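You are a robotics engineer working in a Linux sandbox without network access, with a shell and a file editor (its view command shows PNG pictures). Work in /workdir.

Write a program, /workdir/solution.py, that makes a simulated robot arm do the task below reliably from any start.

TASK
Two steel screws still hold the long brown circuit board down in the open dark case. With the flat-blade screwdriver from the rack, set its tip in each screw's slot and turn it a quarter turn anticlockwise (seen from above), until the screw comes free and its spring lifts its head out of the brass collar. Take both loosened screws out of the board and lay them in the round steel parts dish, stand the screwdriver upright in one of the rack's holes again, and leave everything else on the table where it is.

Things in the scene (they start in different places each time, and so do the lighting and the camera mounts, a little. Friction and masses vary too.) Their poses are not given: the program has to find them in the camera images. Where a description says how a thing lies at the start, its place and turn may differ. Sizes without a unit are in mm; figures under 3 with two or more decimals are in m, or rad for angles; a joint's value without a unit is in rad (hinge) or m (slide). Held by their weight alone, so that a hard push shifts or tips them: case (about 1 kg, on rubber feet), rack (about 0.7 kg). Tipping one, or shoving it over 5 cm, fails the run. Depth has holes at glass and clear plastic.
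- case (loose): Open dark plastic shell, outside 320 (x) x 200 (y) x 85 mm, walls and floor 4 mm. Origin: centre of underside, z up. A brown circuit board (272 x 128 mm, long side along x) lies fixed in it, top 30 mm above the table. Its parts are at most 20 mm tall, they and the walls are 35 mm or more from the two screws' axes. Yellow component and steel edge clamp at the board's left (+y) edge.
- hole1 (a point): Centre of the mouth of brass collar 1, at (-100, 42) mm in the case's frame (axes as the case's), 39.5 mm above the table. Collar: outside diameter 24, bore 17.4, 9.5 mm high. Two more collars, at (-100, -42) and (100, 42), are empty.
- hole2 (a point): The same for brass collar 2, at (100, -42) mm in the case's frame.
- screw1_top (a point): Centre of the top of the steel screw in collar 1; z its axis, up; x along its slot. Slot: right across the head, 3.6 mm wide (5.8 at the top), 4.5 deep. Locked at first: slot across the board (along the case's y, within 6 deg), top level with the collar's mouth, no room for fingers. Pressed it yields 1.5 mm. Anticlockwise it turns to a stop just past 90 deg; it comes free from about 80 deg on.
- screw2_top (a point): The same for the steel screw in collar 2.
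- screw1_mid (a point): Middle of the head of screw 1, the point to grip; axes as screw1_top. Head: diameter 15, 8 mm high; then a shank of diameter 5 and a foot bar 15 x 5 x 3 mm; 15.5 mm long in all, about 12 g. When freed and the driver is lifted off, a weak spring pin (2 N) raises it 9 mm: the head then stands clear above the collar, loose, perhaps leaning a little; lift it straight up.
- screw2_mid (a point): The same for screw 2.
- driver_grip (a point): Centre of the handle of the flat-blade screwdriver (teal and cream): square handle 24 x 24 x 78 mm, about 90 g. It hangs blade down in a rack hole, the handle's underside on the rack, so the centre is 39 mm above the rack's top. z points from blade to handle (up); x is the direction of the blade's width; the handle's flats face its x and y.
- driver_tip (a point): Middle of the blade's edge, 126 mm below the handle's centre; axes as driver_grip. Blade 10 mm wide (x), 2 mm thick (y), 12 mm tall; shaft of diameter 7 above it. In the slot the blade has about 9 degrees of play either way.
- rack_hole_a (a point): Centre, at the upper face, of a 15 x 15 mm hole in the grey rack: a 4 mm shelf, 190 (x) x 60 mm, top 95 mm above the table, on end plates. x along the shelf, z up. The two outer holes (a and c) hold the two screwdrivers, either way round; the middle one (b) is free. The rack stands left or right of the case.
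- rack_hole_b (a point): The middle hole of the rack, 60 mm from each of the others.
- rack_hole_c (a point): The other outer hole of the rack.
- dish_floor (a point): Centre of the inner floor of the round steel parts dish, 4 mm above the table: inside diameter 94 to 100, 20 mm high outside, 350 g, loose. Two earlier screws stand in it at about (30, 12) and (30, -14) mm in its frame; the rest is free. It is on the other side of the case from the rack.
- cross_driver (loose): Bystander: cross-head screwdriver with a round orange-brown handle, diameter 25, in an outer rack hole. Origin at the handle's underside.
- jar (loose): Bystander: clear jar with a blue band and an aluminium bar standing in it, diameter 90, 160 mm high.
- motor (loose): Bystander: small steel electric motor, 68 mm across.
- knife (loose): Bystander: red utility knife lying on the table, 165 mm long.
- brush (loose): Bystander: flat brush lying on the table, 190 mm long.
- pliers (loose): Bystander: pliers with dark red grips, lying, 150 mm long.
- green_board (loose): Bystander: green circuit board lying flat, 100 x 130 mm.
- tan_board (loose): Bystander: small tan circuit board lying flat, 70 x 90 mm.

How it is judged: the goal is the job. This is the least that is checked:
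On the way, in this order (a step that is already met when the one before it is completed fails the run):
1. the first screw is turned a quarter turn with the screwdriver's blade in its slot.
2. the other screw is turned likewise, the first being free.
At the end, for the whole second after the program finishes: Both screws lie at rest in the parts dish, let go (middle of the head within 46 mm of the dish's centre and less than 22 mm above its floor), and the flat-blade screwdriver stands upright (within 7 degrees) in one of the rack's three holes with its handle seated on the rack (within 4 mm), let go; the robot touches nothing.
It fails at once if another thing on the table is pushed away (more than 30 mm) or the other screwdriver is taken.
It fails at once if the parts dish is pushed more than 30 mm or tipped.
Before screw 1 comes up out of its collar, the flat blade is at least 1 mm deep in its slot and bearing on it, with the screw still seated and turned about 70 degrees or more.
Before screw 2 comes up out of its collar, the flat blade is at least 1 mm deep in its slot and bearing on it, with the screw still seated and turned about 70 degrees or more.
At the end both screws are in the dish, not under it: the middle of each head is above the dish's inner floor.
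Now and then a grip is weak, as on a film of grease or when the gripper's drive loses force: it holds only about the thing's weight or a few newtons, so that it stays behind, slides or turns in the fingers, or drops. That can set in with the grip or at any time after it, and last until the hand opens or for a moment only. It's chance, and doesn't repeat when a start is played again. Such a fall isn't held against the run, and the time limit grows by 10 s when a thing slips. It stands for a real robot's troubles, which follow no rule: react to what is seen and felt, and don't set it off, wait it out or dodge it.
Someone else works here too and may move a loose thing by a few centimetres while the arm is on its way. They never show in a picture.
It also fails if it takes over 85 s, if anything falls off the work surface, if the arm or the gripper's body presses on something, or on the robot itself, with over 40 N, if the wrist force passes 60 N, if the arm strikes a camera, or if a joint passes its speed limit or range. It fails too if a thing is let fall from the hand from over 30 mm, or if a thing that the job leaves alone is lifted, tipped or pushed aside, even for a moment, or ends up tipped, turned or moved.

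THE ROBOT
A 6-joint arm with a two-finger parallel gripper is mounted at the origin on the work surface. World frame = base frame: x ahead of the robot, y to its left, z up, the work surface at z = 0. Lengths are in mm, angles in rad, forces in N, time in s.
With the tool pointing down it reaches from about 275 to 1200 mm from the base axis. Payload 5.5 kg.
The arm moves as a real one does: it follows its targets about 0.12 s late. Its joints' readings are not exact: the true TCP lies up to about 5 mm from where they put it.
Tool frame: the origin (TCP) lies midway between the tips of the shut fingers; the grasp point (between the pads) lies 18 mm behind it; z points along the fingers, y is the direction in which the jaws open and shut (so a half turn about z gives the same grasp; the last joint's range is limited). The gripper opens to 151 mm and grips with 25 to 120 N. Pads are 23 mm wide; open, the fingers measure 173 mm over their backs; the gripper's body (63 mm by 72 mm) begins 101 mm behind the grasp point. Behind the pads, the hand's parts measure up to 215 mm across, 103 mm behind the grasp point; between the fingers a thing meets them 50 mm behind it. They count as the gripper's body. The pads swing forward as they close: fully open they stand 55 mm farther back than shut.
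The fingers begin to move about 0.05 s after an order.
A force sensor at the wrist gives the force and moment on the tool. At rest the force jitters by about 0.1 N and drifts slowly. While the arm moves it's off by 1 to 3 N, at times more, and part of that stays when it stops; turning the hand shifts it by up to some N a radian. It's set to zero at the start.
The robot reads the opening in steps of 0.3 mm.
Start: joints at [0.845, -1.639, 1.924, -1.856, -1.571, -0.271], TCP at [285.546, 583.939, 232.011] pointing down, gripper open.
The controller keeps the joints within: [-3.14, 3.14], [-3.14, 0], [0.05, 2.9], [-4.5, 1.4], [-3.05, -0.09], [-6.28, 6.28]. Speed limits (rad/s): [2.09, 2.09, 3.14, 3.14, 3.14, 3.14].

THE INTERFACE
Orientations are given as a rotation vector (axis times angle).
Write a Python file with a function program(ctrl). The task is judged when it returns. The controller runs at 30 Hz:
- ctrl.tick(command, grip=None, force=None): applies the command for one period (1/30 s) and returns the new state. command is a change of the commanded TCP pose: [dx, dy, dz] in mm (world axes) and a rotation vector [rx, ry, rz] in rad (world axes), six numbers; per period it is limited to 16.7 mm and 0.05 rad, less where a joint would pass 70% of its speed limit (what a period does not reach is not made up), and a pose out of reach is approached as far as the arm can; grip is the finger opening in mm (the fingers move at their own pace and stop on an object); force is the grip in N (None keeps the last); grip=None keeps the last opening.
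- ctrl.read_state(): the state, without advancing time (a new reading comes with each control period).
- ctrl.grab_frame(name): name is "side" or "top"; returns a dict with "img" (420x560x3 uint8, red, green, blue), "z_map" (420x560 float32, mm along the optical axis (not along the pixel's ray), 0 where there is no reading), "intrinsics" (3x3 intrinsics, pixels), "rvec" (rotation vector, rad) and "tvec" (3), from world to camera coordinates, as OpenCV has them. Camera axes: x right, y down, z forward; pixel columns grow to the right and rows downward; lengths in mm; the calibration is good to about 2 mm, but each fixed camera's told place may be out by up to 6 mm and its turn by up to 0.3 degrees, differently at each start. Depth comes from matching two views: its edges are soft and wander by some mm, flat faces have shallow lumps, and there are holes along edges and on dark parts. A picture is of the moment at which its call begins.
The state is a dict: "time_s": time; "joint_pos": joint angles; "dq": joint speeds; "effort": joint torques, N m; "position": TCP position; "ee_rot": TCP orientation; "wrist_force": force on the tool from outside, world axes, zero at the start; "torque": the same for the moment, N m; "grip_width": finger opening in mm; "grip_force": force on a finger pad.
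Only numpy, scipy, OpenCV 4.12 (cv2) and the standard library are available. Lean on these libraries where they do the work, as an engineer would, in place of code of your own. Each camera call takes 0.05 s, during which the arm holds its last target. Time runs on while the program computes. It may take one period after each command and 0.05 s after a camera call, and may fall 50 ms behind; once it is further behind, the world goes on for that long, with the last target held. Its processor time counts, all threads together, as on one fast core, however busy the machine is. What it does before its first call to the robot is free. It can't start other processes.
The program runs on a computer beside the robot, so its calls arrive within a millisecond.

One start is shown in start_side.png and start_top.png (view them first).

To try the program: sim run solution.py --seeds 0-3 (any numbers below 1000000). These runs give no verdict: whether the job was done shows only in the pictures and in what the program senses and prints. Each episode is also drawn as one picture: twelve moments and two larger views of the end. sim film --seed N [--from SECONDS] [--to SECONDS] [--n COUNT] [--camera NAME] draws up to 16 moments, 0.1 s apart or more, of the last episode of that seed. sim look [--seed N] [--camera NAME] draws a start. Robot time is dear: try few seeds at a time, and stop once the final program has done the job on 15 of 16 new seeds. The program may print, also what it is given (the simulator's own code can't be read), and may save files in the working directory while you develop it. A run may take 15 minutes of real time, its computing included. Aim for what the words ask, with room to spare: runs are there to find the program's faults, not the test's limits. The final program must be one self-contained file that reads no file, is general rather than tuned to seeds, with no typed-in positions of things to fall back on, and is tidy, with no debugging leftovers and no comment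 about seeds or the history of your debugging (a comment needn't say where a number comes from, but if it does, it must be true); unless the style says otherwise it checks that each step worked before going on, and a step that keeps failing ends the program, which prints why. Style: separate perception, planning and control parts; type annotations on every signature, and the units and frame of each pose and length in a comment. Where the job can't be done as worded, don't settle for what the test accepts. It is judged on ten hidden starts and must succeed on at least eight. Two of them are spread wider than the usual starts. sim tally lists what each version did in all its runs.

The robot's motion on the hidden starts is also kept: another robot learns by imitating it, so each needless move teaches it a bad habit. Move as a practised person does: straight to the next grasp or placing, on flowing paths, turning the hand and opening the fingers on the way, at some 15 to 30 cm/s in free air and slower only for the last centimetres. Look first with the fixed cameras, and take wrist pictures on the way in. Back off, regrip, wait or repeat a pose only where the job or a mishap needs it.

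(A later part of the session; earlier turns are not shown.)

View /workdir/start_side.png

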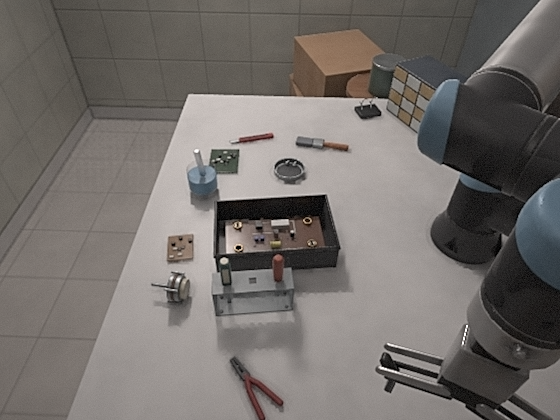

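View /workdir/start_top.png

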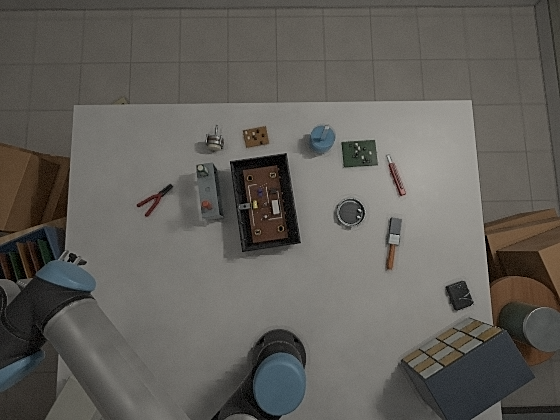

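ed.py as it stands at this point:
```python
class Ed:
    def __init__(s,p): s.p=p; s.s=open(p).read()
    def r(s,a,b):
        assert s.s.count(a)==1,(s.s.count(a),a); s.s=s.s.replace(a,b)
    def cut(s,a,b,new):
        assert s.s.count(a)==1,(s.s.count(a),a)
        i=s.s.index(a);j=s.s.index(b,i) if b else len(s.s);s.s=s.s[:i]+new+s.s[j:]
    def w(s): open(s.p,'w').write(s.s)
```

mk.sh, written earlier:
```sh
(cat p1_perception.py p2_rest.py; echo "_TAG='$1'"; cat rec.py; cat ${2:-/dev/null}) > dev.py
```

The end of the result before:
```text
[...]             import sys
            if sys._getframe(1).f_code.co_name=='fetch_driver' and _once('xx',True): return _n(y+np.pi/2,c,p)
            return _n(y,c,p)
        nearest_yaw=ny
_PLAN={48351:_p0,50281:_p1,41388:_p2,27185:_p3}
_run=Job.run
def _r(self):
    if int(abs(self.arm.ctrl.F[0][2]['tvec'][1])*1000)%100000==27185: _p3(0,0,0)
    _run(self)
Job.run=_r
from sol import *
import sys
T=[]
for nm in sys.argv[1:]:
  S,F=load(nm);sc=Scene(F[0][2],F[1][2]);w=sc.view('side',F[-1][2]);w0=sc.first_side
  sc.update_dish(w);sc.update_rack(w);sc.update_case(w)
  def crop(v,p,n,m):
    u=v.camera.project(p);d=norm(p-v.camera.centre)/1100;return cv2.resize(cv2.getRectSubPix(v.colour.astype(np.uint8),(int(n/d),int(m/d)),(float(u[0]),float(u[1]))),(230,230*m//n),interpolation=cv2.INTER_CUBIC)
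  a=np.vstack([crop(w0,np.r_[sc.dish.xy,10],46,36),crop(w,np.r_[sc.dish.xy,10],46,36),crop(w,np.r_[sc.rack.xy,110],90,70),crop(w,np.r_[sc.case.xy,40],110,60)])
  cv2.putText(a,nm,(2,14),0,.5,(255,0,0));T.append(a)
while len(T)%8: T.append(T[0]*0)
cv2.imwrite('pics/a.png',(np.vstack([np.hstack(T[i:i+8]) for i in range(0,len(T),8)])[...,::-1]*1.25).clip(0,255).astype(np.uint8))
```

```bash
cd /workdir && grep -h -E "LAID|RACKED" logs/e_*.txt logs/d_*.txt | cut -c1-140; awk 'length>120{print FILENAME": "FNR}' p1_perception.py p2_rest.py; python3 -c "import pyflakes" ; which pyflakes flake8 mypy ruff
```

```text
24.77 RACKED True 8.04 [-1.12  1.05  9.1   0.44  0.54  0.01]
31.53 LAID True [ 4.25 -5.84 12.57] [-1.55  0.38  6.96 -0.04  0.59 -0.01] 11.62 91.86
40.72 LAID True [ 3.3  22.15 12.83] [-1.61 -0.11  6.09 -0.06  0.56  0.01] 11.62 91.86
19.03 RACKED True 8.14 [-0.46 -0.15  2.76 -0.1   0.18 -0.  ]
26.77 LAID True [-2.93  6.56 12.82] [-0.54 -0.35  1.97  0.08  0.05  0.01] 11.62 -99.60
33.32 LAID True [ -7.62 -21.06  15.47] [-0.31  0.46  2.86  0.17  0.2   0.  ] 11.29 -99.60
21.70 RACKED True 10.31 [-2.54 -0.96 12.74 -0.35  0.9   0.01]
28.88 LAID True [-9.09 16.07 13.41] [-0.03  0.26  2.6   0.11  0.08 -0.  ] 11.62 -101.11
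35.73 LAID True [-14.4  -11.45  13.49] [-1.16  0.85  6.2   0.32  0.32 -0.  ] 11.62 -101.11
21.18 RACKED True 7.52 [-0.05  0.98  5.15  0.28  0.08  0.01]
28.91 LAID True [-7.84 20.94 12.52] [-0.55 -0.35  2.24  0.01  0.09  0.  ] 11.29 -79.74
36.69 LAID True [-2.84 -6.61 12.53] [-0.28 -0.25  3.47  0.05  0.27  0.  ] 11.29 -79.74
26.13 RACKED False 4.01 [ 0.57  0.06 -0.34 -0.03 -0.05  0.  ]
38.42 RACKED True 9.22 [-1.55 -0.54  9.   -0.21  0.58  0.  ]
46.08 LAID True [-2.79  6.58 13.13] [-0.58  0.43  7.45  0.34  0.43  0.  ] 11.62 -100.58
52.93 LAID True [ -7.93 -20.94  14.73] [-1.61  0.39  9.82  0.34  0.6  -0.01] 11.29 -100.58
19.12 RACKED True 6.56 [-3.21 -1.09  9.67 -0.28  1.11 -0.  ]
34.83 LAID True [13.17 12.94  6.48] [-0.94  0.61  4.64  0.35  0.34  0.  ] 14.94 -94.74
43.25 LAID True [ 10.85 -14.94  13.96] [-0.39  0.51  5.05  0.32  0.24 -0.02] 11.29 -94.74
22.07 RACKED True 5.86 [ 0.64 -0.35  3.04  0.96  0.58  0.05]
32.55 RACKED True 7.58 [-0.86  0.81  8.72  0.36  0.23 -0.01]
49.52 RACKED True 8.19 [-1.51  1.68  9.04  0.75  0.5   0.01]
57.18 LAID True [-7.91 20.94 12.68] [-0.76  0.86  3.18  0.06  0.15 -0.01] 11.29 -79.62
65.03 LAID True [-2.84 -6.61 12.31] [-1.54 -0.2   8.11 -0.19  0.71  0.  ] 11.62 -79.62
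21.38 RACKED True 7.82 [-2.77  2.46 10.02  0.75  0.85 -0.  ]
35.86 LAID True [-1.72  7.    6.34] [-1.12 -0.65  5.49 -0.22  0.41  0.  ] 15.94 -109.55
43.91 LAID True [-11.17 -19.4   12.66] [ 0.29 -0.37  2.71 -0.02  0.1   0.  ] 11.29 -109.55
p2_rest.py: 83
p2_rest.py: 752
p2_rest.py: 1057
/bin/pyflakes
which: no flake8 in (/usr/local/sbin:/usr/local/bin:/usr/sbin:/usr/bin:/sbin:/bin)
which: no mypy in (/usr/local/sbin:/usr/local/bin:/usr/sbin:/usr/bin:/sbin:/bin)
which: no ruff in (/usr/local/sbin:/usr/local/bin:/usr/sbin:/usr/bin:/sbin:/bin)
```

```bash
cd /workdir && cat > fix1.py <<'EOF'
from ed import Ed
e=Ed('p2_rest.py')
e.r('''        self.doubts_handle = True
        self.needs_firm_grip = False
''','''        self.doubts_handle = True          # a handle that does not show is taken to have slipped
        self.needs_firm_grip = False       # the screwdriver hangs by the grip alone
''')
e.r('''        self.dish_plan = None
        self.laid = []
''','''        self.screw_hang = 0.0              # mm from the TCP down to the held screw's lowest point
        self.dish_plan: tuple[float, Array] | None = None      # the hand's yaw (rad) and plan_dish_spots
        self.laid: list[Array] = []        # xy (mm, seen frame) of the screws put in the dish
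        self.clutter = np.zeros((0, 3))    # points (mm, seen frame) above the table at the last survey
''')
e.r('''        self.arm.run()

    def persist(self, what: str, step: Callable[[], None]) -> None:
''','''        self.arm.run()

    def persist(self, what: str, step: Callable[[], None]) -> None:
        """Repeat `step` after a mishap; it carries on from where it was broken off."""
''')
e.r('''    def tip_in_hole(self) -> bool:
''','''    def tip_in_hole(self) -> bool:
        """Whether the held blade hangs through the shelf."""
''')
e.r('''    def fetch_driver(self) -> None:
        arm, scene = self.arm, self.scene
''','''    def fetch_driver(self) -> None:
        """Grip the screwdriver's handle from above, where it hangs in the rack."""
        arm, scene = self.arm, self.scene
''')
e.r("norm(arm.goal[:2] - scene.hole) < 40","norm((arm.goal[:3] + scene.offset)[:2] - scene.hole) < 40")
e.r('''        def over(z: float, miss: Array = np.zeros(2), crosswise: float = 0.0) -> Array:''','''        def over(z: float, miss: tuple[float, float] = (0.0, 0.0), crosswise: float = 0.0) -> Array:''')
e.r("over(COLLAR_Z + 2, np.array(miss), -blade_turn)","over(COLLAR_Z + 2, miss, -blade_turn)")
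e.r('''        touched = arm.run(RAMP, lambda: arm.wrench[2] > 4) or self.lower_until_touch(seat - overshoot, 10, 2.5)
        LOG('RACKED', touched, self.tip()[2], arm.wrench)
''','''        if not arm.run(RAMP, lambda: arm.wrench[2] > 4):
            self.lower_until_touch(seat - overshoot, 10, 2.5)      # a weak grip slides and feels no seat
        LOG('RACKED', self.tip()[2], arm.wrench)
''')
e.r('''                    self.lost_at = None
                    return
''','''                    self.lost_at = None
                    self.laid.append(spot[:2])
                    return
''')
e.r("if norm(arm.goal[:2] - scene.screw(index)) < 8:        # it stayed behind at the last try","if norm(arm.goal[:2] - over(0)[:2]) < 8:               # it stayed behind at the last try")
e.r('''        arm.move(over(DISH_FLOOR_Z + 3.5), 80)
        arm.run(RAMP - 0.1)
        arm.tare()
        touched = self.lower_until_touch(over(DISH_FLOOR_Z - 3)[2], 9, 1.5)
        LOG('LAID', touched, arm.position''','''        arm.move(over(DISH_FLOOR_Z + 3.5), 80)
        arm.tare()
        if arm.run(RAMP - 0.1, lambda: arm.wrench[2] > 9):
            self.dish_plan = None
            raise Mishap(f"screw {index + 1} met something above the dish's floor")
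        arm.tare()
        if not self.lower_until_touch(over(DISH_FLOOR_Z - 4)[2], 9, 1.5):
            self.screw_hang -= 3.0
            raise Mishap(f"screw {index + 1} did not reach the dish's floor")
        LOG('LAID', arm.position''')
e.r('''        print(f"Stopped: {failure}")''','''        print(f"Stopped: {failure}")
    else:
        print("Done: both screws are in the dish and the screwdriver stands in the rack")''')
e.r('''def program(ctrl: Any) -> None:
''','''def program(ctrl: Any) -> None:
    """Do the job, and print how it ended."""
''')
e.r('''    def centre_rack_on_handle(self, side: View) -> None:
''','''    def centre_rack_on_handle(self, side: View) -> None:
        """Refine the rack's place from the handle that stands in it."""
''')
e.r('''    def update_rack(self, view: View) -> None:
''','''    def update_rack(self, view: View) -> None:
        """Follow the rack if it shows clearly and has been moved."""
''')
e.r('''    def update_case(self, side: View) -> None:
''','''    def update_case(self, side: View) -> None:
        """Follow the case if it has been moved or shows better, and note how its collars look."""
''')
e.r('''def make_pose(position: Array, yaw: float, pitch: float = 0.0) -> Array:
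''','''def make_pose(position: Array, yaw: float, pitch: float = 0.0) -> Array:
    """The pose with the TCP at `position` (mm), turned by `yaw` and `pitch` (rad)."""
''')
e.r('''def at_height(pose: Array, z: float) -> Array:
''','''def at_height(pose: Array, z: float) -> Array:
    """`pose` with the TCP `z` mm high (robot frame)."""
''')
e.r('''def raised(pose: Array, rise: float) -> Array:
''','''def raised(pose: Array, rise: float) -> Array:
    """`pose` made `rise` mm higher."""
''')
e.r('''    def width(self) -> float:
''','''    def width(self) -> float:
        """Measured opening of the fingers (mm)."""
''')
e.r('''    def time_left(self) -> float:
''','''    def time_left(self) -> float:
        """Time (s) until the last stroke ends."""
''')
e.r('''    def wait(self, duration: float) -> None:
''','''    def wait(self, duration: float) -> None:
        """Run for `duration` s."""
''')
e.r('''class Job:
    """The steps of the job. Each checks its result and raises Mishap if it did not work."""
''','''class Job:
    """The steps of the job. Each checks its result and raises Mishap if it did not work.

    A step's local `over(z)` is the hand's pose (robot frame) that puts what it works with (the TCP,
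    the blade's tip or the screw's foot) above the step's target, `z` mm high in the seen frame.
    Lengths are in mm and speeds in mm/s.
    """
''')
e.r('''        def over(rise: float) -> Array:
            return raised(grasp''','''        def over(rise: float) -> Array:
            """The pose (robot frame) `rise` mm above the grasp."""
            return raised(grasp''')
e.r('''        def over(rise: float) -> Array:
            return make_pose(spot''','''        def over(rise: float) -> Array:
            """The pose (robot frame) with the TCP `rise` mm above the spot."""
            return make_pose(spot''')
e.w()
EOF
python3 fix1.py && cat > build.sh <<'EOF'
cat p1_perception.py p2_rest.py | grep -v -E '^\s*LOG\(' > solution.py
pyflakes solution.py; python3 -m py_compile solution.py; grep -n LOG solution.py; awk 'length>120{print FNR": long"}' solution.py; wc -l solution.py
EOF
sh build.sh; sh mk.sh g; sim run dev.py --seeds 10-15
```

```text
1592 solution.py
seed 10: ran (43.2 s, 0.05 s of it while the program computed)
  peaks (forces smoothed over 0.04 s; joint_speed as a share of its limit): {'wrist_N': 10.24, 'joint_speed': 0.56}
  printed:
    24.8 s: the grip went weak
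    30.1 s: screw 1 did not reach the dish's floor
    Done: both screws are in the dish and the screwdriver stands in the rack
    LOG logs/g_49094 t=41.8
    5.30 GRIP 21.91 [ 0.37 -0.06  4.82  0.03 -0.14  0.  ] [3.54 0.3  0.12 0.   0.  ]
    9.27 SEATED [ 0.13 -0.02 34.19] [-1.43  1.79]
    14.53 SEATED [ 0.02  0.01 34.23] [-1.38  0.97]
    19.53 ENTERED (0, 0) [-0.23 -0.19  0.3   0.   -0.01  0.01]
    20.93 RACKED 7.17 [-0.59  1.84  8.46  0.65  0.35 -0.01]
    24.62 SCREW 11.29 [ 0.41 -0.4   0.72 -0.01 -0.16 -0.  ] [ 0.12 -0.02 42.1 ]
    25.75 SCREW 11.29 [-0.16 -0.05  0.1   0.01  0.03 -0.  ] [ 0.19  0.01 42.04]
    31.82 LAID [-7.9  15.29  7.81] [-0.7  -0.2   3.28 -0.02  0.28 -0.  ] 13.94 -97.92
    36.35 SCREW 11.29 [ 2.17  0.04  2.7  -0.05 -0.72  0.01] [ 0.44 -0.15 42.39]
    40.50 LAID [-11.86 -12.46  14.62] [-0.36 -0.61  2.39 -0.08  0.17 -0.  ] 11.29 -97.92
seed 11: stopped at 85.00 s: out of time (85.0 s, 0.12 s of it while the program computed)
  peaks (forces smoothed over 0.04 s; joint_speed as a share of its limit): {'wrist_N': 16.16, 'joint_speed': 0.54}
  printed:
    7.5 s: the screwdriver does not show upright in the fingers
    38.6 s: the blade did not find the slot of screw 1
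    60.8 s: the grip gave way, taking hold again
    61.2 s: the handle slid in the fingers
    Traceback (most recent call last):
      File "/workdir/dev.py", line 1639, in program
        try: _prog(r)
             ~~~~~^^^
      File "/workdir/dev.py", line 1615, in program
        Job(ctrl).run()
        ~~~~~~~~~~~~~^^
      File "/workdir/dev.py", line 1051, in run
        self.persist("free the screws and put the screwdriver back", self.free_screws)
        ~~~~~~~~~~~~^^^^^^^^^^^^^^^^^^^^^^^^^^^^^^^^^^^^^^^^^^^^^^^^^^^^^^^^^^^^^^^^^^
      File "/workdir/dev.py", line 1061, in persist
        return step()
      File "/workdir/dev.py", line 1150, in free_screws
        self.loosen(scene.standing.index(False))
        ~~~~~~~~~~~^^^^^^^^^^^^^^^^^^^^^^^^^^^^^
      File "/workdir/dev.py", line 1244, in loosen
        arm.run(0.15)
        ~~~~~~~^^^^^^
      File "/workdir/dev.py", line 985, in run
        self.step()
        ~~~~~~~~~^^
      File "/workdir/dev.py", line 971, in step
        self.state = self.ctrl.tick(np.r_[change[:3], turn.as_rotvec()], self.opening, self.grip_force)
                     ~~~~~~~~~~~~~~^^^^^^^^^^^^^^^^^^^^^^^^^^^^^^^^^^^^^^^^^^^^^^^^^^^^^^^^^^^^^^^^^^^^
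      File "/workdir/dev.py", line 1631, in tick
        st=s.c.tick(command,grip,force); s.S.append((st,np.array(command),grip)); return st
    Over: ended
    
    LOG logs/g_23101 t=85.0
    5.67 GRIP 21.91 [ 0.17  0.15  4.23  0.04 -0.12  0.  ] [ 0.34  0.27 -2.11 -0.    0.  ]
    9.96 HOLD (array([  8.51,  -0.  , 109.19]), np.float64(0.8474961093814224))
    10.81 HOLD (array([  5.77,  -0.  , 109.14]), np.float64(-0.5848983784456357))
    12.12 MISSED (0, 0) 93.41 [-0.07  0.46  3.19  0.06  0.08  0.  ]
    13.59 ENTERED (5, 0) [-0.36 -0.27 -0.08 -0.03 -0.03 -0.01]
    15.26 RACKED 6.94 [-0.76  0.57  7.3   0.28  0.32 -0.  ]
    16.93 GRIP 21.91 [ 0.54  0.31  4.76 -0.02 -0.13 -0.  ] [0.93 0.12 0.32 0.   0.  ]
    20.16 PECK (0, 0) 0.00 42.66
    20.76 PECK (3, 0) 0.00 40.64
    21.49 PECK (-3, 0) 0.00 40.69
    23.36 PECK (0, 0) 1.57 41.70
    24.09 PECK (3, 0) 1.57 39.65
    24.86 PECK (-3, 0) 1.57 40.73
    27.09 PECK (0, 4) 0.00 36.78
    28.26 PECK (0, -4) 0.00 37.01
    29.36 PECK (3, 4) 0.00 37.07
    30.59 PECK (-3, -4) 0.00 37.18
    31.62 PECK (3, -4) 0.00 37.10
    32.86 PECK (-3, 4) 0.00 37.07
    34.83 PECK (0, 4) 1.57 41.15
    35.56 PECK (0, -4) 1.57 40.79
    36.29 PECK (3, 4) 1.57 40.72
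    37.09 PECK (-3, -4) 1.57 40.79
    37.76 PECK (3, -4) 1.57 40.79
    38.62 PECK (-3, 4) 1.57 40.07
    40.02 CASE MOVED 0.62 4 [-5.03  2.01] 0.01
    41.74 HOLD (array([ -4.23,  -0.  , 115.45]), np.float64(-0.9657092660793635))
    42.56 HOLD (array([ -3.7 ,  -0.  , 115.27]), np.float64(-0.6792303685139518))
    43.88 MISSED (0, 0) 93.55 [-0.02  0.06  7.89  0.12  0.17 -0.  ]
    44.74 MISSED (5, 0) 94.00 [0.24 0.78 9.1  0.14 0.15 0.  ]
    45.67 MISSED (0, 5) 93.68 [ 0.2  -0.07  7.71  0.05  0.11  0.  ]
    47.14 ENTERED (-5, 0) [ 0.    0.1   0.04 -0.   -0.05  0.  ]
    48.74 RACKED 7.58 [-0.8   0.75  7.64  0.33  0.31 -0.  ]
    50.38 GRIP 21.91 [ 0.36 -0.17  4.41 -0.02 -0.08  0.  ] [0.38 2.16 1.04 0.   0.  ]
    53.71 PECK (0, 0) 0.00 41.65
    54.31 PECK (3, 0) 0.00 40.48
    54.94 PECK (-3, 0) 0.00 41.52
    56.81 PECK (0, 0) 1.57 41.18
    57.38 PECK (3, 0) 1.57 41.18
    58.04 PECK (-3, 0) 1.57 41.23
    64.39 HOLD None
    66.11 HOLD (array([ -9.98,   0.  , 116.07]), np.float64(0.3115366464091108))
    66.92 HOLD None
    68.31 MISSED (0, 0) 91.73 [-0.24  0.44  3.22  0.05  0.04 -0.  ]
    69.17 MISSED (5, 0) 91.48 [-0.74  0.15 11.64  0.25  0.28 -0.  ]
    70.08 MISSED (0, 5) 91.10 [-0.5  -0.25  5.19  0.03  0.08  0.  ]
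    71.47 ENTERED (-5, 0) [ 0.22 -0.63  0.05  0.01 -0.05  0.  ]
    73.31 RACKED 5.14 [ 0.47 -0.28  3.59  0.04 -0.06  0.  ]
    74.94 GRIP 21.91 [ 0.41  0.15  4.25 -0.02 -0.12 -0.  ] [2.08 0.28 0.25 0.   0.  ]
    78.41 PECK (0, 0) 0.00 40.32
    79.38 PECK (3, 0) 0.00 36.12
    80.28 PECK (-3, 0) 0.00 40.29
    82.14 PECK (0, 0) 1.57 41.36
    82.88 PECK (3, 0) 1.57 39.65
    83.54 PECK (-3, 0) 1.57 41.73
    Exception ignored in: <_io.TextIOWrapper mode='rw' encoding='UTF-8'>
    Traceback (most recent call last):
    BrokenPipeError: [Errno 32] Broken pipe
seed 12: ran (40.83 s, 0.1 s of it while the program computed)
  peaks (forces smoothed over 0.04 s; joint_speed as a share of its limit): {'wrist_N': 9.36, 'joint_speed': 0.56}
  printed:
    2.8 s: the grip went weak
    32.9 s: the grip went weak
    Done: both screws are in the dish and the screwdriver stands in the rack
    LOG logs/g_35378 t=39.4
    2.65 GRIP 23.24 [-1.26 -0.86  7.66 -0.14  0.31 -0.  ] [ 0.73 -0.04 -0.24  0.    0.  ]
    3.52 RACKED 4.13 [-0.64  0.1  -1.4  -0.03  0.14 -0.  ]
    5.15 GRIP 21.91 [ 0.11 -0.21  4.69  0.07 -0.13 -0.  ] [ 0.33 -0.08 -0.52  0.    0.  ]
    8.88 SEATED [-0.    0.03 34.99] [-0.86  2.77]
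    14.15 SEATED [ 0.09 -0.02 34.59] [-1.94  0.24]
    19.22 ENTERED (0, 0) [-0.25  0.78  0.36 -0.06 -0.01  0.02]
    20.55 RACKED 7.91 [-1.42 -0.23  8.74 -0.35  0.57  0.02]
    23.98 SCREW 11.62 [ 0.04  0.39  0.95  0.   -0.03  0.  ] [ 0.06 -0.01 42.03]
    28.50 LAID [-1.45  4.18 13.16] [-0.97  1.19  7.61  0.48  0.54 -0.  ] 11.62 -97.18
    32.80 SCREW 11.29 [ 0.21  0.07  0.41  0.01 -0.05  0.  ] [ 0.09 -0.02 42.04]
    33.87 SCREW 11.29 [ 0.35 -0.13  0.14 -0.01 -0.14  0.  ] [ 0.21 -0.02 42.06]
    38.08 LAID [ -4.97 -23.61  13.74] [-0.67  0.18  1.74  0.08  0.02 -0.  ] 11.29 -97.18
seed 13: ran (35.32 s, 0.07 s of it while the program computed)
  peaks (forces smoothed over 0.04 s; joint_speed as a share of its limit): {'wrist_N': 9.72, 'joint_speed': 0.54}
  printed:
    Done: both screws are in the dish and the screwdriver stands in the rack
    LOG logs/g_41327 t=33.9
    3.58 GRIP 22.24 [ 0.36 -0.25  5.39 -0.02  0.01  0.  ] [ 0.46 -0.13 -0.22  0.    0.  ]
    7.38 SEATED [ 0.13 -0.04 33.93] [-2.41 -0.98]
    12.68 SEATED [ 0.09  0.02 34.05] [-1.5  -0.58]
    17.68 ENTERED (0, 0) [ 0.41 -0.27  0.3  -0.02 -0.    0.  ]
    18.98 RACKED 8.21 [-0.7  -0.58  7.57 -0.1   0.42  0.  ]
    22.38 SCREW 11.62 [ 0.53  0.51  6.79  0.14 -0.16 -0.01] [ 0.58 -0.13 42.43]
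    25.97 LAID [-10.6   15.08  12.77] [-0.25  0.57  3.13  0.11  0.12 -0.  ] 11.62 -95.54
    29.27 SCREW 11.62 [ 0.6   0.16  2.68  0.07 -0.16 -0.  ] [ 0.2  -0.06 42.14]
    32.62 LAID [-13.25 -12.8   12.83] [-0.1   0.91  6.63  0.28  0.42 -0.  ] 11.62 -95.54
seed 14: ran (42.98 s, 0.07 s of it while the program computed)
  peaks (forces smoothed over 0.04 s; joint_speed as a share of its limit): {'wrist_N': 12.69, 'joint_speed': 0.57}
  printed:
    18.7 s: the screwdriver has slid in the fingers
    35.5 s: the grip went weak
    Done: both screws are in the dish and the screwdriver stands in the rack
    LOG logs/g_63114 t=41.6
    5.42 GRIP 21.91 [ 0.38 -0.1   4.62  0.02 -0.12  0.  ] [-1.   -0.76 -0.35 -0.    0.  ]
    9.22 SEATED [-0.02 -0.   33.47] [-0.33 -2.57]
    14.56 SEATED [ 0.02  0.02 33.43] [ 1.68 -2.95]
    19.79 HOLD (array([  2.77,  -0.  , 106.58]), np.float64(-1.145915590261603))
    20.68 HOLD (array([  1.52,  -0.  , 106.61]), np.float64(-1.432394487827014))
    22.56 ENTERED (0, 0) [ 0.27 -0.01  0.1   0.01  0.01  0.  ]
    23.89 RACKED 10.74 [-0.91  0.59 12.42  0.39  0.34  0.  ]
    27.81 SCREW 11.62 [-0.75  0.41  5.75  0.39  0.17  0.  ] [ 0.4  -0.06 42.31]
    31.23 LAID [-3.52 23.75 12.82] [-0.32  0.49  1.83  0.03  0.07 -0.  ] 11.62 -81.52
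    35.29 SCREW 11.62 [ 0.19 -0.27  1.38 -0.03  0.04 -0.01] [ 0.04 -0.01 42.01]
    36.39 SCREW 11.29 [ 0.03 -0.07  0.23 -0.06  0.04 -0.  ] [ 0.08 -0.03 42.  ]
    40.27 LAID [ 0.62 -3.94 13.13] [-1.4   0.77  4.65  0.13  0.36  0.01] 11.29 -81.52
seed 15: ran (76.3 s, 0.13 s of it while the program computed)
  peaks (forces smoothed over 0.04 s; joint_speed as a share of its limit): {'wrist_N': 50.62, 'joint_speed': 0.57}
  printed:
    28.0 s: the blade did not find the slot of screw 1
    61.8 s: the screwdriver does not show upright in the fingers
    66.5 s: the screwdriver does not show in the fingers
    68.9 s: the screwdriver does not show in the fingers
    74.8 s: the hand bumped into something
    Stopped: could not free the screws and put the screwdriver back in 5 tries
    LOG logs/g_61700 t=74.8
    5.30 GRIP 21.91 [-0.06  0.12  4.86  0.1  -0.08  0.  ] [-1.12 -2.55 -2.81  0.    0.  ]
    9.27 PECK (0, 0) 0.00 37.13
    10.27 PECK (3, 0) 0.00 37.15
    11.33 PECK (-3, 0) 0.00 37.27
    13.30 PECK (0, 0) 1.57 41.16
    13.87 PECK (3, 0) 1.57 41.10
    14.50 PECK (-3, 0) 1.57 41.22
    16.70 PECK (0, 4) 0.00 37.04
    17.87 PECK (0, -4) 0.00 37.04
    19.00 PECK (3, 4) 0.00 37.06
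    20.23 PECK (-3, -4) 0.00 37.17
    21.30 PECK (3, -4) 0.00 37.11
    22.53 PECK (-3, 4) 0.00 37.38
    24.47 PECK (0, 4) 1.57 41.15
    25.17 PECK (0, -4) 1.57 41.21
    25.87 PECK (3, 4) 1.57 41.11
    26.60 PECK (-3, -4) 1.57 41.18
    27.27 PECK (3, -4) 1.57 41.14
    28.00 PECK (-3, 4) 1.57 41.12
    31.35 HOLD (array([ -1.12,  -0.  , 113.92]), np.float64(0.8594366926962682))
    32.13 HOLD (array([ -1.91,  -0.  , 114.39]), np.float64(0.5729577951308563))
    34.02 ENTERED (0, 0) [-0.23 -0.15 -0.6  -0.01 -0.01  0.  ]
    35.85 RACKED 5.16 [-0.08  0.4   6.32  0.08  0.15 -0.01]
    37.48 GRIP 21.91 [ 0.8  -0.14  4.28 -0.09 -0.18 -0.01] [ 1.08 -1.45  0.15  0.    0.  ]
    41.42 PECK (0, 0) 0.00 37.57
    42.35 PECK (3, 0) 0.00 37.53
    43.35 PECK (-3, 0) 0.00 37.66
    45.28 PECK (0, 0) 1.57 41.16
    45.82 PECK (3, 0) 1.57 41.18
    46.48 PECK (-3, 0) 1.57 41.07
    48.38 PECK (0, 4) 0.00 41.18
    49.42 PECK (0, -4) 0.00 37.51
    50.52 PECK (3, 4) 0.00 37.50
    51.78 PECK (-3, -4) 0.00 37.41
    52.78 PECK (3, -4) 0.00 37.41
    53.95 PECK (-3, 4) 0.00 37.62
    56.18 PECK (0, 4) 1.57 38.20
    57.02 PECK (0, -4) 1.57 40.28
    58.68 SEATED [ -1.56 -48.8   33.97] [0.37 5.47]
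    59.35 STOP 73.09
    60.32 CASE MOVED 0.40 3 [  8.03 -76.14] 0.27
    62.95 RACK MOVED True 0.60 [ 2.2  -6.03] -0.02
    63.60 RACK MOVED False 0.66 [-3.24  5.39] 0.01
    64.67 HOLD None
    65.90 RACK MOVED True 0.60 [ 2.08 -5.94] -0.01
    66.45 HOLD None
    66.53 RACK MOVED True 0.57 [0.42 6.11] -0.01
    67.08 HOLD None
    68.32 RACK MOVED True 0.57 [ 1.01 -6.11] 0.02
    68.87 HOLD None
    68.95 RACK MOVED True 0.59 [-1.8   6.08] -0.02
    69.50 HOLD None
    71.22 HOLD (array([-89.03,  -0.  , -15.78]), np.float64(48.59820543997852))
    73.97 HOLD None
    74.75 MISSED (0, 0) 99.93 [-1.63  1.1   3.61  1.01 -0.33  0.81]
seed 10 drawn, picture: /workdir/pics/film_38_10.png
seed 11 drawn, picture: /workdir/pics/film_38_11.png
seed 12 drawn, picture: /workdir/pics/film_38_12.png
seed 13 drawn, picture: /workdir/pics/film_38_13.png
seed 14 drawn, picture: /workdir/pics/film_38_14.png
seed 15 drawn, picture: /workdir/pics/film_38_15.png
6 run
```

```bash
cd /workdir && for k in 61700 23101; do echo == $k; grep -v -E " turn | warmth " logs/g_$k.txt | head -90; done; echo; grep -E "offset|handle|panel" logs/g_63114.txt | head -60
```

View /workdir/pics/film_38_15.png

View /workdir/pics/film_38_11.png

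```text
== 61700
0.00 dish True 0.73 [ 0.36 -2.97]
0.00 dish0 True 0.73 [ 0.36 -2.97]
0.00 panel 0.58
0.00 offset [ 0.31  3.63 -2.43]
2.45 offset [ 1.74  4.92 -2.25]
2.45 rack True 0.61 [0.47 0.23]
3.10 rack False 0.66 [-1.82 -0.5 ]
3.65 offset [ 3.14  6.72 -1.55]
3.65 rack True 0.61 [-0.27  0.26]
4.30 offset [2.18 7.17 1.43]
4.30 rack True 0.57 [ 0.85 -0.65]
4.92 offset [ 1.05  4.62 -1.39]
5.30 GRIP 21.91 [-0.06  0.12  4.86  0.1  -0.08  0.  ] [-1.12 -2.55 -2.81  0.    0.  ]
6.73 offset [2.66 6.8  0.14]
6.73 case 0.42 4 [ 0.03  0.29 -0.32 -0.25]
7.38 offset [1.68 5.49 0.32]
7.38 panel 0.71
7.38 handle [ 1.35 -0.69]
7.38 case 0.41 4 [-0.1   0.13 -0.25 -0.1 ]
7.93 offset [1.81 5.64 1.42]
7.93 panel 0.90
7.93 handle [-0.33  0.68]
7.93 case 0.40 3 [-0.02  0.42 -0.62 -0.5 ]
8.18 offset [1.65 5.7  2.5 ]
8.18 panel 0.90
8.18 handle [-0.39  1.89]
8.18 case 0.39 3 [-0.14  0.04 -0.4  -0.36]
9.27 PECK (0, 0) 0.00 37.13
10.27 PECK (3, 0) 0.00 37.15
11.33 PECK (-3, 0) 0.00 37.27
13.30 PECK (0, 0) 1.57 41.16
13.87 PECK (3, 0) 1.57 41.10
14.50 PECK (-3, 0) 1.57 41.22
16.70 PECK (0, 4) 0.00 37.04
17.87 PECK (0, -4) 0.00 37.04
19.00 PECK (3, 4) 0.00 37.06
20.23 PECK (-3, -4) 0.00 37.17
21.30 PECK (3, -4) 0.00 37.11
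22.53 PECK (-3, 4) 0.00 37.38
24.47 PECK (0, 4) 1.57 41.15
25.17 PECK (0, -4) 1.57 41.21
25.87 PECK (3, 4) 1.57 41.11
26.60 PECK (-3, -4) 1.57 41.18
27.27 PECK (3, -4) 1.57 41.14
28.00 PECK (-3, 4) 1.57 41.12
29.67 offset None
29.67 rack True 0.54 [ 1.34 -1.26]
29.67 case 0.41 4 [ 0.02  0.21 -0.27 -0.24]
30.87 offset None
30.87 rack True 0.61 [ 0.46 -1.21]
30.87 case 0.40 4 [ 0.06  0.41 -0.41 -0.3 ]
31.35 offset None
31.35 lean -5.68 [ 2.02 -2.23 -6.32] 0.75 [6.59] 0.50
31.35 HOLD (array([ -1.12,  -0.  , 113.92]), np.float64(0.8594366926962682))
32.13 lean -5.70 [ 0.11 -0.12 -0.46] 0.69 [5.44] 0.50
32.13 HOLD (array([ -1.91,  -0.  , 114.39]), np.float64(0.5729577951308563))
34.02 ENTERED (0, 0) [-0.23 -0.15 -0.6  -0.01 -0.01  0.  ]
35.85 RACKED 5.16 [-0.08  0.4   6.32  0.08  0.15 -0.01]
36.48 offset [ 2.48  5.59 -2.1 ]
36.48 rack True 0.58 [ 0.36 -0.22]
37.10 offset [ 3.56  4.14 -1.95]
37.48 GRIP 21.91 [ 0.8  -0.14  4.28 -0.09 -0.18 -0.01] [ 1.08 -1.45  0.15  0.    0.  ]
38.92 offset [3.1  6.18 0.36]
38.92 panel 0.83
38.92 handle [-1.24  3.12]
38.92 case 0.42 4 [-0.04  0.11 -0.18 -0.1 ]
39.57 offset [1.82 4.82 0.17]
39.57 panel 0.81
39.57 handle [0.31 2.15]
39.57 case 0.41 4 [-0.1   0.04 -0.19 -0.11]
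40.12 offset [1.43 4.49 1.08]
40.12 panel 0.88
40.12 handle [0.05 4.38]
40.12 case 0.40 3 [-0.18  0.11 -0.42 -0.26]
40.37 offset [1.55 4.87 2.43]
40.37 panel 0.88
40.37 handle [0.37 5.47]
40.37 case 0.39 3 [-0.17 -0.1  -0.37 -0.42]
41.42 PECK (0, 0) 0.00 37.57
42.35 PECK (3, 0) 0.00 37.53
43.35 PECK (-3, 0) 0.00 37.66
45.28 PECK (0, 0) 1.57 41.16
45.82 PECK (3, 0) 1.57 41.18
46.48 PECK (-3, 0) 1.57 41.07
48.38 PECK (0, 4) 0.00 41.18
49.42 PECK (0, -4) 0.00 37.51
50.52 PECK (3, 4) 0.00 37.50
51.78 PECK (-3, -4) 0.00 37.41
52.78 PECK (3, -4) 0.00 37.41
53.95 PECK (-3, 4) 0.00 37.62
== 23101
0.00 dish True 0.64 [ 0.2  -1.51]
0.00 dish0 True 0.64 [ 0.2  -1.51]
0.00 panel 0.21
0.00 offset [1.65 0.03 1.14]
2.86 offset [ 7.59 -0.73  0.95]
3.51 rack False 0.54 [-0.5  -0.48]
4.06 offset [ 9.71 -0.73  0.57]
4.06 rack True 0.59 [-0.11 -0.34]
4.67 offset [11.09 -0.77  3.01]
4.67 rack True 0.62 [-0.04 -0.35]
5.29 offset [11.43 -0.5   0.89]
5.67 GRIP 21.91 [ 0.17  0.15  4.23  0.04 -0.12  0.  ] [ 0.34  0.27 -2.11 -0.    0.  ]
6.88 offset [ 9.72 -1.11  2.21]
6.88 case 0.61 4 [-0.   -0.29  0.02 -0.26]
7.53 offset [ 8.42 -0.41  2.66]
7.53 panel 0.49
8.24 offset [7.11 0.12 0.62]
8.24 case 0.61 4 [ 0.05 -0.18 -0.01 -0.28]
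9.44 offset None
9.44 rack True 0.60 [ 0.42 -0.27]
9.44 case 0.61 4 [-0.   -0.33  0.12 -0.14]
9.96 offset None
9.96 lean -0.04 [ 4.62 -4.78 -0.9 ] 0.75 [0.85] 0.50
9.96 HOLD (array([  8.51,  -0.  , 109.19]), np.float64(0.8474961093814224))
10.81 lean -0.02 [ 0.28 -0.29  0.05] 0.75 [-1.43] 0.50
10.81 HOLD (array([  5.77,  -0.  , 109.14]), np.float64(-0.5848983784456357))
12.12 MISSED (0, 0) 93.41 [-0.07  0.46  3.19  0.06  0.08  0.  ]
13.59 ENTERED (5, 0) [-0.36 -0.27 -0.08 -0.03 -0.03 -0.01]
15.26 RACKED 6.94 [-0.76  0.57  7.3   0.28  0.32 -0.  ]
15.93 offset [11.37 -0.72  0.31]
15.93 rack True 0.59 [0.21 0.6 ]
16.54 offset [12.3  -0.6   0.63]
16.93 GRIP 21.91 [ 0.54  0.31  4.76 -0.02 -0.13 -0.  ] [0.93 0.12 0.32 0.   0.  ]
18.09 offset [ 9.69 -0.61  2.55]
18.09 panel 0.27
18.09 case 0.61 4 [ 0.02 -0.29  0.07 -0.21]
18.74 offset [ 8.05 -0.53  2.52]
18.74 panel 0.60
18.74 case 0.61 4 [-0.1  -0.3  -0.03 -0.19]
19.29 offset [ 7.38 -0.36  3.3 ]
19.29 panel 0.28
19.29 case 0.61 4 [-0.06 -0.39  0.07 -0.19]
19.51 offset [7.15 0.45 4.68]
19.51 panel 0.40
19.51 case 0.60 4 [-0.29 -0.13 -0.29 -0.13]
20.16 PECK (0, 0) 0.00 42.66
20.76 PECK (3, 0) 0.00 40.64
21.49 PECK (-3, 0) 0.00 40.69
23.36 PECK (0, 0) 1.57 41.70
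24.09 PECK (3, 0) 1.57 39.65
24.86 PECK (-3, 0) 1.57 40.73
27.09 PECK (0, 4) 0.00 36.78
28.26 PECK (0, -4) 0.00 37.01
29.36 PECK (3, 4) 0.00 37.07
30.59 PECK (-3, -4) 0.00 37.18
31.62 PECK (3, -4) 0.00 37.10
32.86 PECK (-3, 4) 0.00 37.07
34.83 PECK (0, 4) 1.57 41.15
35.56 PECK (0, -4) 1.57 40.79
36.29 PECK (3, 4) 1.57 40.72
37.09 PECK (-3, -4) 1.57 40.79
37.76 PECK (3, -4) 1.57 40.79
38.62 PECK (-3, 4) 1.57 40.07
40.02 offset None
40.02 case 0.62 4 [-5.42  1.42 -4.64  2.61]
40.02 CASE MOVED 0.62 4 [-5.03  2.01] 0.01
41.23 offset None
41.23 rack True 0.60 [0.44 0.81]
41.23 case 0.62 4 [-0.24 -0.07 -0.18  0.01]
41.74 offset None
41.74 lean 0.04 [ 1.46 -1.51 -4.71] 0.73 [-0.97] 0.48
41.74 HOLD (array([ -4.23,  -0.  , 115.45]), np.float64(-0.9657092660793635))
42.56 lean 0.02 [ 0.07 -0.07  0.19] 0.82 [0.29] 0.50
42.56 HOLD (array([ -3.7 ,  -0.  , 115.27]), np.float64(-0.6792303685139518))
43.88 MISSED (0, 0) 93.55 [-0.02  0.06  7.89  0.12  0.17 -0.  ]
44.74 MISSED (5, 0) 94.00 [0.24 0.78 9.1  0.14 0.15 0.  ]
45.67 MISSED (0, 5) 93.68 [ 0.2  -0.07  7.71  0.05  0.11  0.  ]
47.14 ENTERED (-5, 0) [ 0.    0.1   0.04 -0.   -0.05  0.  ]
48.74 RACKED 7.58 [-0.8   0.75  7.64  0.33  0.31 -0.  ]
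49.34 offset [12.56 -1.51  0.49]
49.34 rack True 0.60 [0.01 0.36]
49.99 offset [12.93  0.65  1.53]
50.38 GRIP 21.91 [ 0.36 -0.17  4.41 -0.02 -0.08  0.  ] [0.38 2.16 1.04 0.   0.  ]
51.58 offset [10.33 -0.87  2.74]
51.58 panel 0.16
51.58 case 0.62 4 [-0.06 -0.05  0.05  0.12]
52.23 offset [ 7.98 -1.09  2.71]
52.23 panel 0.60
52.23 case 0.63 4 [-0.16 -0.14  0.03  0.15]
52.77 offset [ 7.31 -0.57  3.57]

0.00 panel 0.54
0.00 offset [-0.29 -1.56  0.78]
2.58 offset [ 3.81 -1.76  2.01]
3.77 offset [ 7.83 -1.93  1.93]
4.46 offset [ 7.98 -1.35  2.23]
5.04 offset [ 6.98 -2.1   1.88]
6.39 offset None
7.04 offset [ 6.48 -1.56  1.73]
7.59 offset [ 4.75 -1.46  1.65]
7.59 panel 0.83
7.59 handle [ 1.03 -3.6 ]
7.84 offset [ 4.95 -1.26  2.03]
7.84 panel 0.95
7.84 handle [-0.33 -2.57]
11.72 offset [ 4.63 -1.55  1.82]
12.38 offset [ 5.1  -1.09  1.31]
12.93 offset [ 4.93 -0.42  1.17]
12.93 panel 0.81
12.93 handle [ 2.63 -2.96]
13.18 offset [4.52 0.13 1.28]
13.18 panel 0.92
13.18 handle [ 1.68 -2.95]
17.49 offset [6.96 0.26 1.15]
18.69 offset None
18.69 panel 0.83
18.69 handle [ 1.75 -6.25]
19.27 offset None
19.79 offset None
26.27 offset [ 5.19 -1.34  1.75]
26.69 offset [ 7.07 -1.58  2.1 ]
28.64 offset [ 5.14 -0.9   2.39]
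29.84 offset [ 2.85 -1.59  1.12]
32.56 offset [ 3.64 -0.41  1.74]
33.21 offset [5.95 0.65 1.74]
33.76 offset [4.75 1.02 1.92]
34.17 offset [5.7  0.15 0.7 ]
37.76 offset [4.59 0.1  1.51]
38.96 offset [ 2.74 -0.95  1.96]
```

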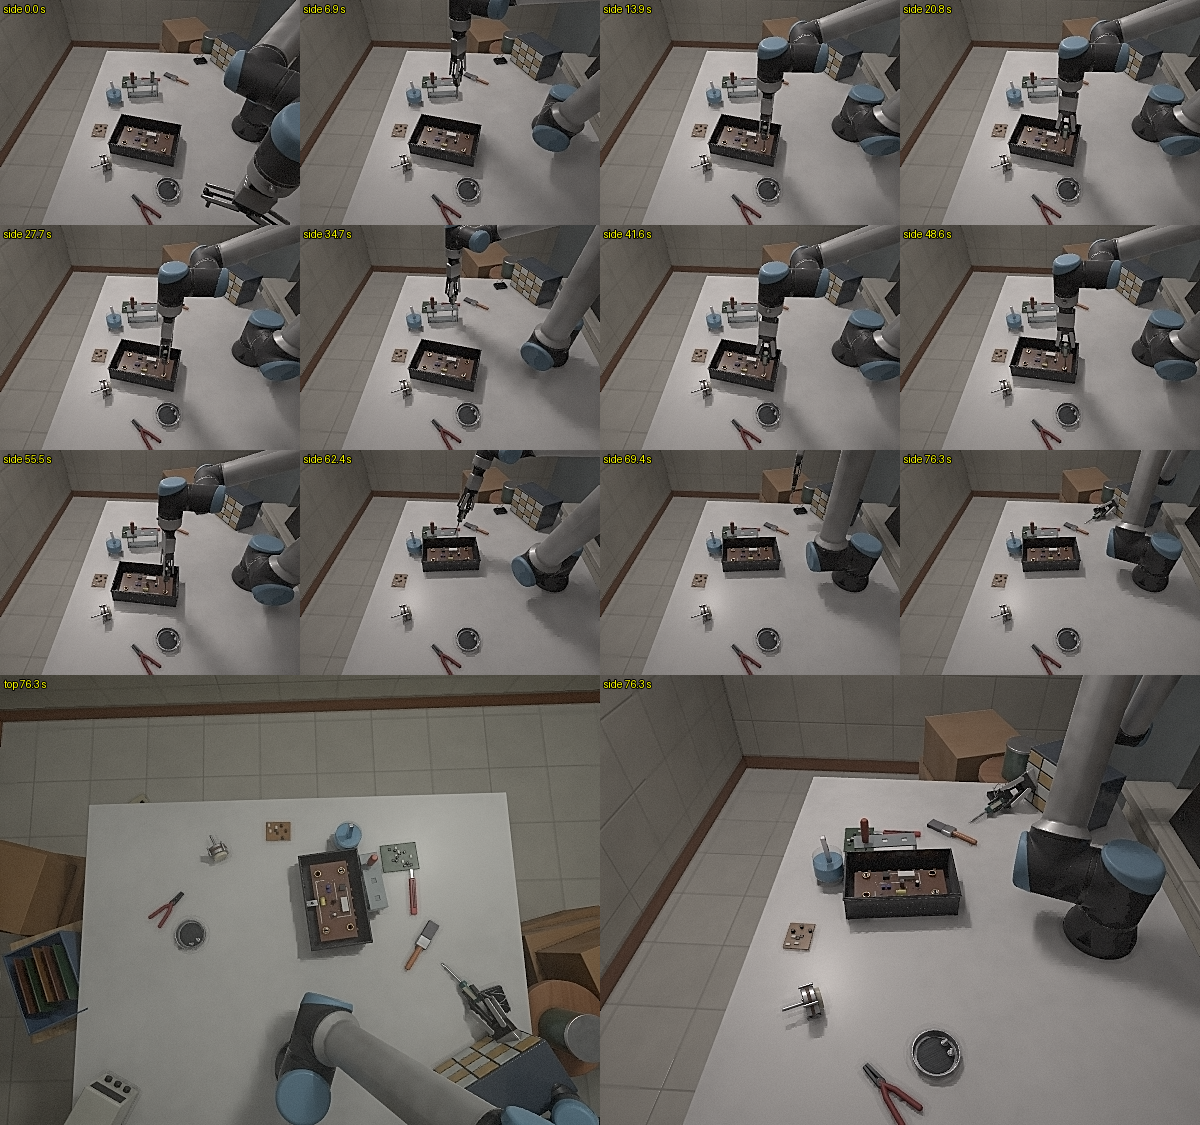

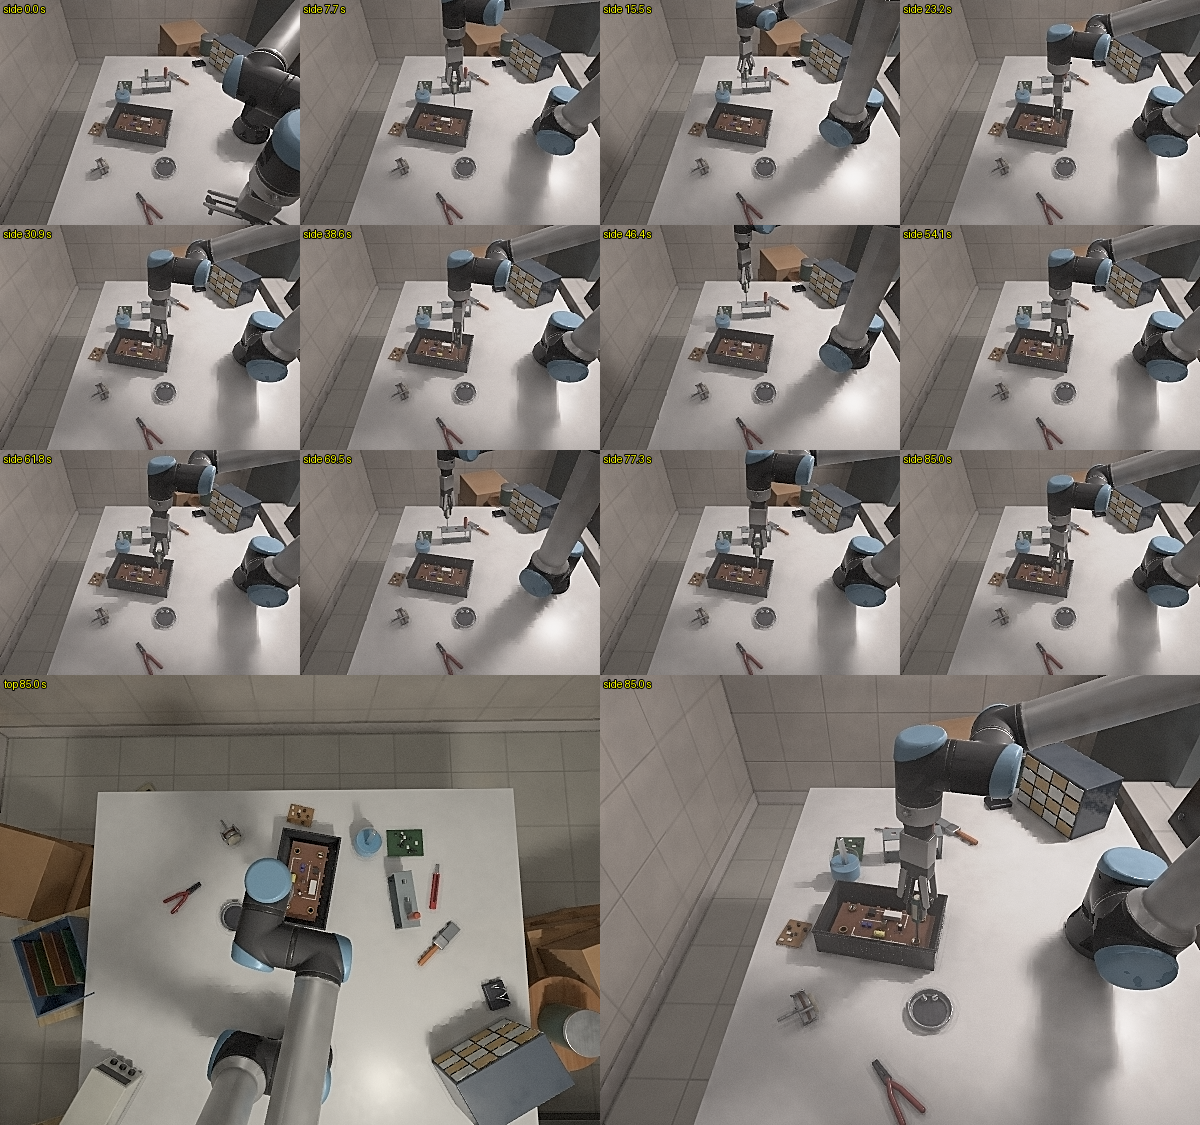

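```bash
cd /workdir && cat tr.py sol.py ld.py; python3 tr.py g_61700 55.5 62 4 | cut -c1-170; ls logs/*.txt
```

```text
from ld import *
import sys
S=pickle.load(open(f'logs/{sys.argv[1]}.pkl','rb'));k=int(sys.argv[4]) if len(sys.argv)>4 else 1
for st,c,g in S[::k]:
    t=st['time_s']
    if float(sys.argv[2])<t<float(sys.argv[3]): print('%.2f'%t,st['position'],st['wrist_force'],st['torque'],g if g is None else round(g,1),'%.1f %.1f'%(st['grip_width'],st['grip_force']))
import builtins;builtins.LOG=lambda *a:None
exec(open('p1_perception.py').read().replace('from __future__ import annotations','')+open('p2_rest.py').read())
from ld import *
import pickle,glob,numpy as np,cv2
np.set_printoptions(precision=2,suppress=True,linewidth=200)
def load(n):
    F=[]
    for p in sorted(glob.glob(f'logs/{n}.f*')): F+=[(a,s,dict(f,z_map=f['z_map'].astype(np.float32)/8)) for a,s,f in pickle.load(open(p,'rb'))]
    return pickle.load(open(f'logs/{n}.pkl','rb')),F
55.58 [470.04 145.38 149.35] [-2.57 -1.79  1.47] [-0.29  1.87  0.06] 0.0 21.9 71.4
55.72 [470.01 145.37 149.28] [-3.63 -1.45  1.12] [-0.22  2.14  0.07] 0.0 21.9 71.4
55.85 [469.97 144.85 148.84] [-3.6   0.42  2.49] [0.59 2.08 0.06] 0.0 21.9 71.6
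55.98 [469.99 143.94 147.7 ] [-3.43  1.86  3.79] [1.42 2.02 0.07] 0.0 21.9 71.8
56.12 [470.   144.15 146.71] [-3.98  1.08  5.39] [1.12 2.21 0.06] 0.0 21.9 72.1
56.25 [469.96 144.41 146.04] [-3.62  0.75  5.96] [0.84 2.3  0.07] 0.0 21.9 72.1
56.38 [469.73 144.5  146.17] [-3.07  0.47  0.48] [0.67 2.   0.04] 0.0 21.9 71.3
56.52 [469.44 144.41 147.68] [-2.1   0.86 -3.36] [0.54 1.55 0.04] 0.0 21.9 70.8
56.65 [469.38 143.04 148.98] [-1.38  2.54 -2.14] [1.41 0.92 0.02] 0.0 21.9 70.9
56.78 [469.05 139.08 149.29] [ 0.09  2.21 -1.42] [ 1.35  0.29 -0.01] 0.0 21.9 71.0
56.92 [468.91 135.94 149.07] [0.25 3.07 1.25] [ 2.33  0.25 -0.01] 0.0 21.9 71.6
57.05 [469.06 135.44 148.19] [0.12 4.1  3.22] [2.64 0.34 0.  ] 0.0 21.9 71.9
57.18 [469.05 135.59 147.99] [0.1  4.14 1.29] [ 2.49  0.31 -0.01] 0.0 21.9 71.8
57.32 [468.77 135.5  148.58] [ 0.27  1.77 -2.52] [ 1.16  0.27 -0.02] 0.0 21.9 71.0
57.45 [469.52 136.55 149.23] [-1.26 -1.13 -1.83] [-0.59  0.99  0.01] 0.0 21.9 71.0
57.58 [471.34 139.4  149.23] [-1.25 -3.62 -1.84] [-1.41  1.16  0.01] 0.0 21.9 71.3
57.72 [472.68 141.27 148.63] [-2.91 -3.75  0.38] [-1.38  1.93  0.04] 0.0 21.9 71.6
57.85 [472.58 141.61 147.41] [-3.44 -3.24  1.3 ] [-1.24  2.12  0.05] 0.0 21.9 71.6
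57.98 [472.35 141.64 146.56] [-3.22 -3.43  2.51] [-1.07  2.06  0.05] 0.0 21.9 71.8
58.12 [472.03 141.73 145.91] [-2.75 -2.79  0.45] [-0.91  1.86  0.04] 0.0 21.9 71.4
58.25 [471.61 141.93 145.12] [-2.72 -2.79  1.09] [-0.79  1.83  0.03] 0.0 21.9 71.6
58.38 [471.37 142.11 144.23] [-3.03 -2.96  0.86] [-0.93  1.79  0.04] 0.0 21.9 71.6
58.52 [471.14 142.29 143.25] [-2.9  -3.45  0.84] [-1.09  1.71  0.04] 0.0 21.9 71.5
58.65 [470.97 142.38 142.25] [-2.75 -3.68  2.66] [-1.15  1.68  0.03] 0.0 21.9 71.8
58.78 [471.21 142.36 141.95] [-3.31 -3.93  8.28] [-1.19  2.07  0.05] 0.0 21.9 72.6
58.92 [470.84 142.39 142.  ] [-2.61 -3.75  5.63] [-1.37  1.63  0.01] 0.0 21.9 72.2
59.05 [470.61 142.37 142.09] [-1.79 -3.92  3.4 ] [-1.46  1.09  0.01] 0.0 21.9 72.0
59.18 [470.63 142.35 142.05] [-1.38 -3.57  3.18] [-1.27  0.78  0.  ] 0.0 21.9 71.9
59.32 [470.99 142.22 142.09] [ 0.63 -4.25  2.63] [-1.7   0.01 -0.11] 0.0 21.9 71.8
59.45 [470.91 134.39 142.03] [-0.36 19.32  3.82] [ 7.08  0.26 -0.3 ] 0.0 21.9 72.5
59.58 [468.7   96.82 142.69] [ 0.71 -6.11 -5.66] [-1.59 -0.09 -0.06] 0.0 21.9 71.5
59.72 [467.73  90.33 146.05] [-0.81  2.67 -2.6 ] [ 1.24  0.55 -0.02] 0.0 21.9 71.9
59.85 [467.89  89.63 157.81] [ 0.3  -0.35 -2.5 ] [-0.2  -0.03 -0.01] 0.0 21.9 72.0
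59.98 [471.85  88.19 175.21] [ 0.02 -0.55  0.64] [-0.09  0.07 -0.03] 0.0 21.9 72.0
60.12 [482.04  84.33 182.03] [-0.12 -0.96 -0.97] [-0.16  0.   -0.02] 0.0 21.9 72.0
60.25 [494.7   79.44 182.55] [ 0.78  0.04 -0.9 ] [-0.18 -0.01 -0.03] 0.0 21.9 72.0
60.43 [511.33  73.01 182.52] [-0.52 -0.84 -0.91] [-0.11  0.18 -0.03] 0.0 21.9 72.0
60.57 [524.36  64.07 182.58] [2.38 3.04 0.34] [ 0.56 -0.15 -0.05] 0.0 21.9 72.0
60.70 [533.65  33.98 182.76] [ 1.34 -0.76 -1.09] [-0.22  0.08 -0.07] 0.0 21.9 72.0
60.83 [540.76  -0.53 183.17] [ 0.37 -1.85 -0.32] [-0.34  0.12 -0.05] 0.0 21.9 72.0
60.97 [545.99 -35.02 183.63] [ 1.49 -0.97 -0.73] [-0.34  0.17 -0.05] 0.0 21.9 72.0
61.15 [549.24 -80.55 183.81] [-0.1   1.36 -2.98] [0.7  0.28 0.06] 0.0 21.9 72.6
61.28 [ 549.55 -114.84  184.36] [ 0.71  2.81 -2.86] [1.1  0.53 0.2 ] 0.0 21.9 72.5
61.42 [ 547.31 -147.77  184.81] [ 2.33  1.74 -2.7 ] [1.1  0.45 0.23] 0.0 21.9 72.5
61.60 [ 534.4  -190.35  185.32] [-0.74 -4.42 -0.8 ] [-0.81  1.11 -0.01] 0.0 21.9 72.6
61.73 [ 518.8  -215.61  184.72] [0.13 0.09 1.18] [1.13 0.11 0.28] 0.0 21.9 72.7
61.92 [ 503.37 -236.06  173.76] [-0.88  2.75  2.13] [2.1  0.6  0.72] 0.0 21.9 73.3
logs/a_50281.txt
logs/b_27185.txt
logs/b_41388.txt
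logs/b_42195.txt
logs/b_64705.txt
logs/c_27185.txt
logs/c_42195.txt
logs/c_48351.txt
logs/c_50281.txt
logs/c_64705.txt
logs/d_41388.txt
logs/d_42195.txt
logs/d_48351.txt
logs/d_50281.txt
logs/d_64705.txt
logs/e_27185.txt
logs/e_41388.txt
logs/e_48351.txt
logs/e_50281.txt
logs/g_23101.txt
logs/g_35378.txt
logs/g_41327.txt
logs/g_49094.txt
logs/g_61700.txt
logs/g_63114.txt
```

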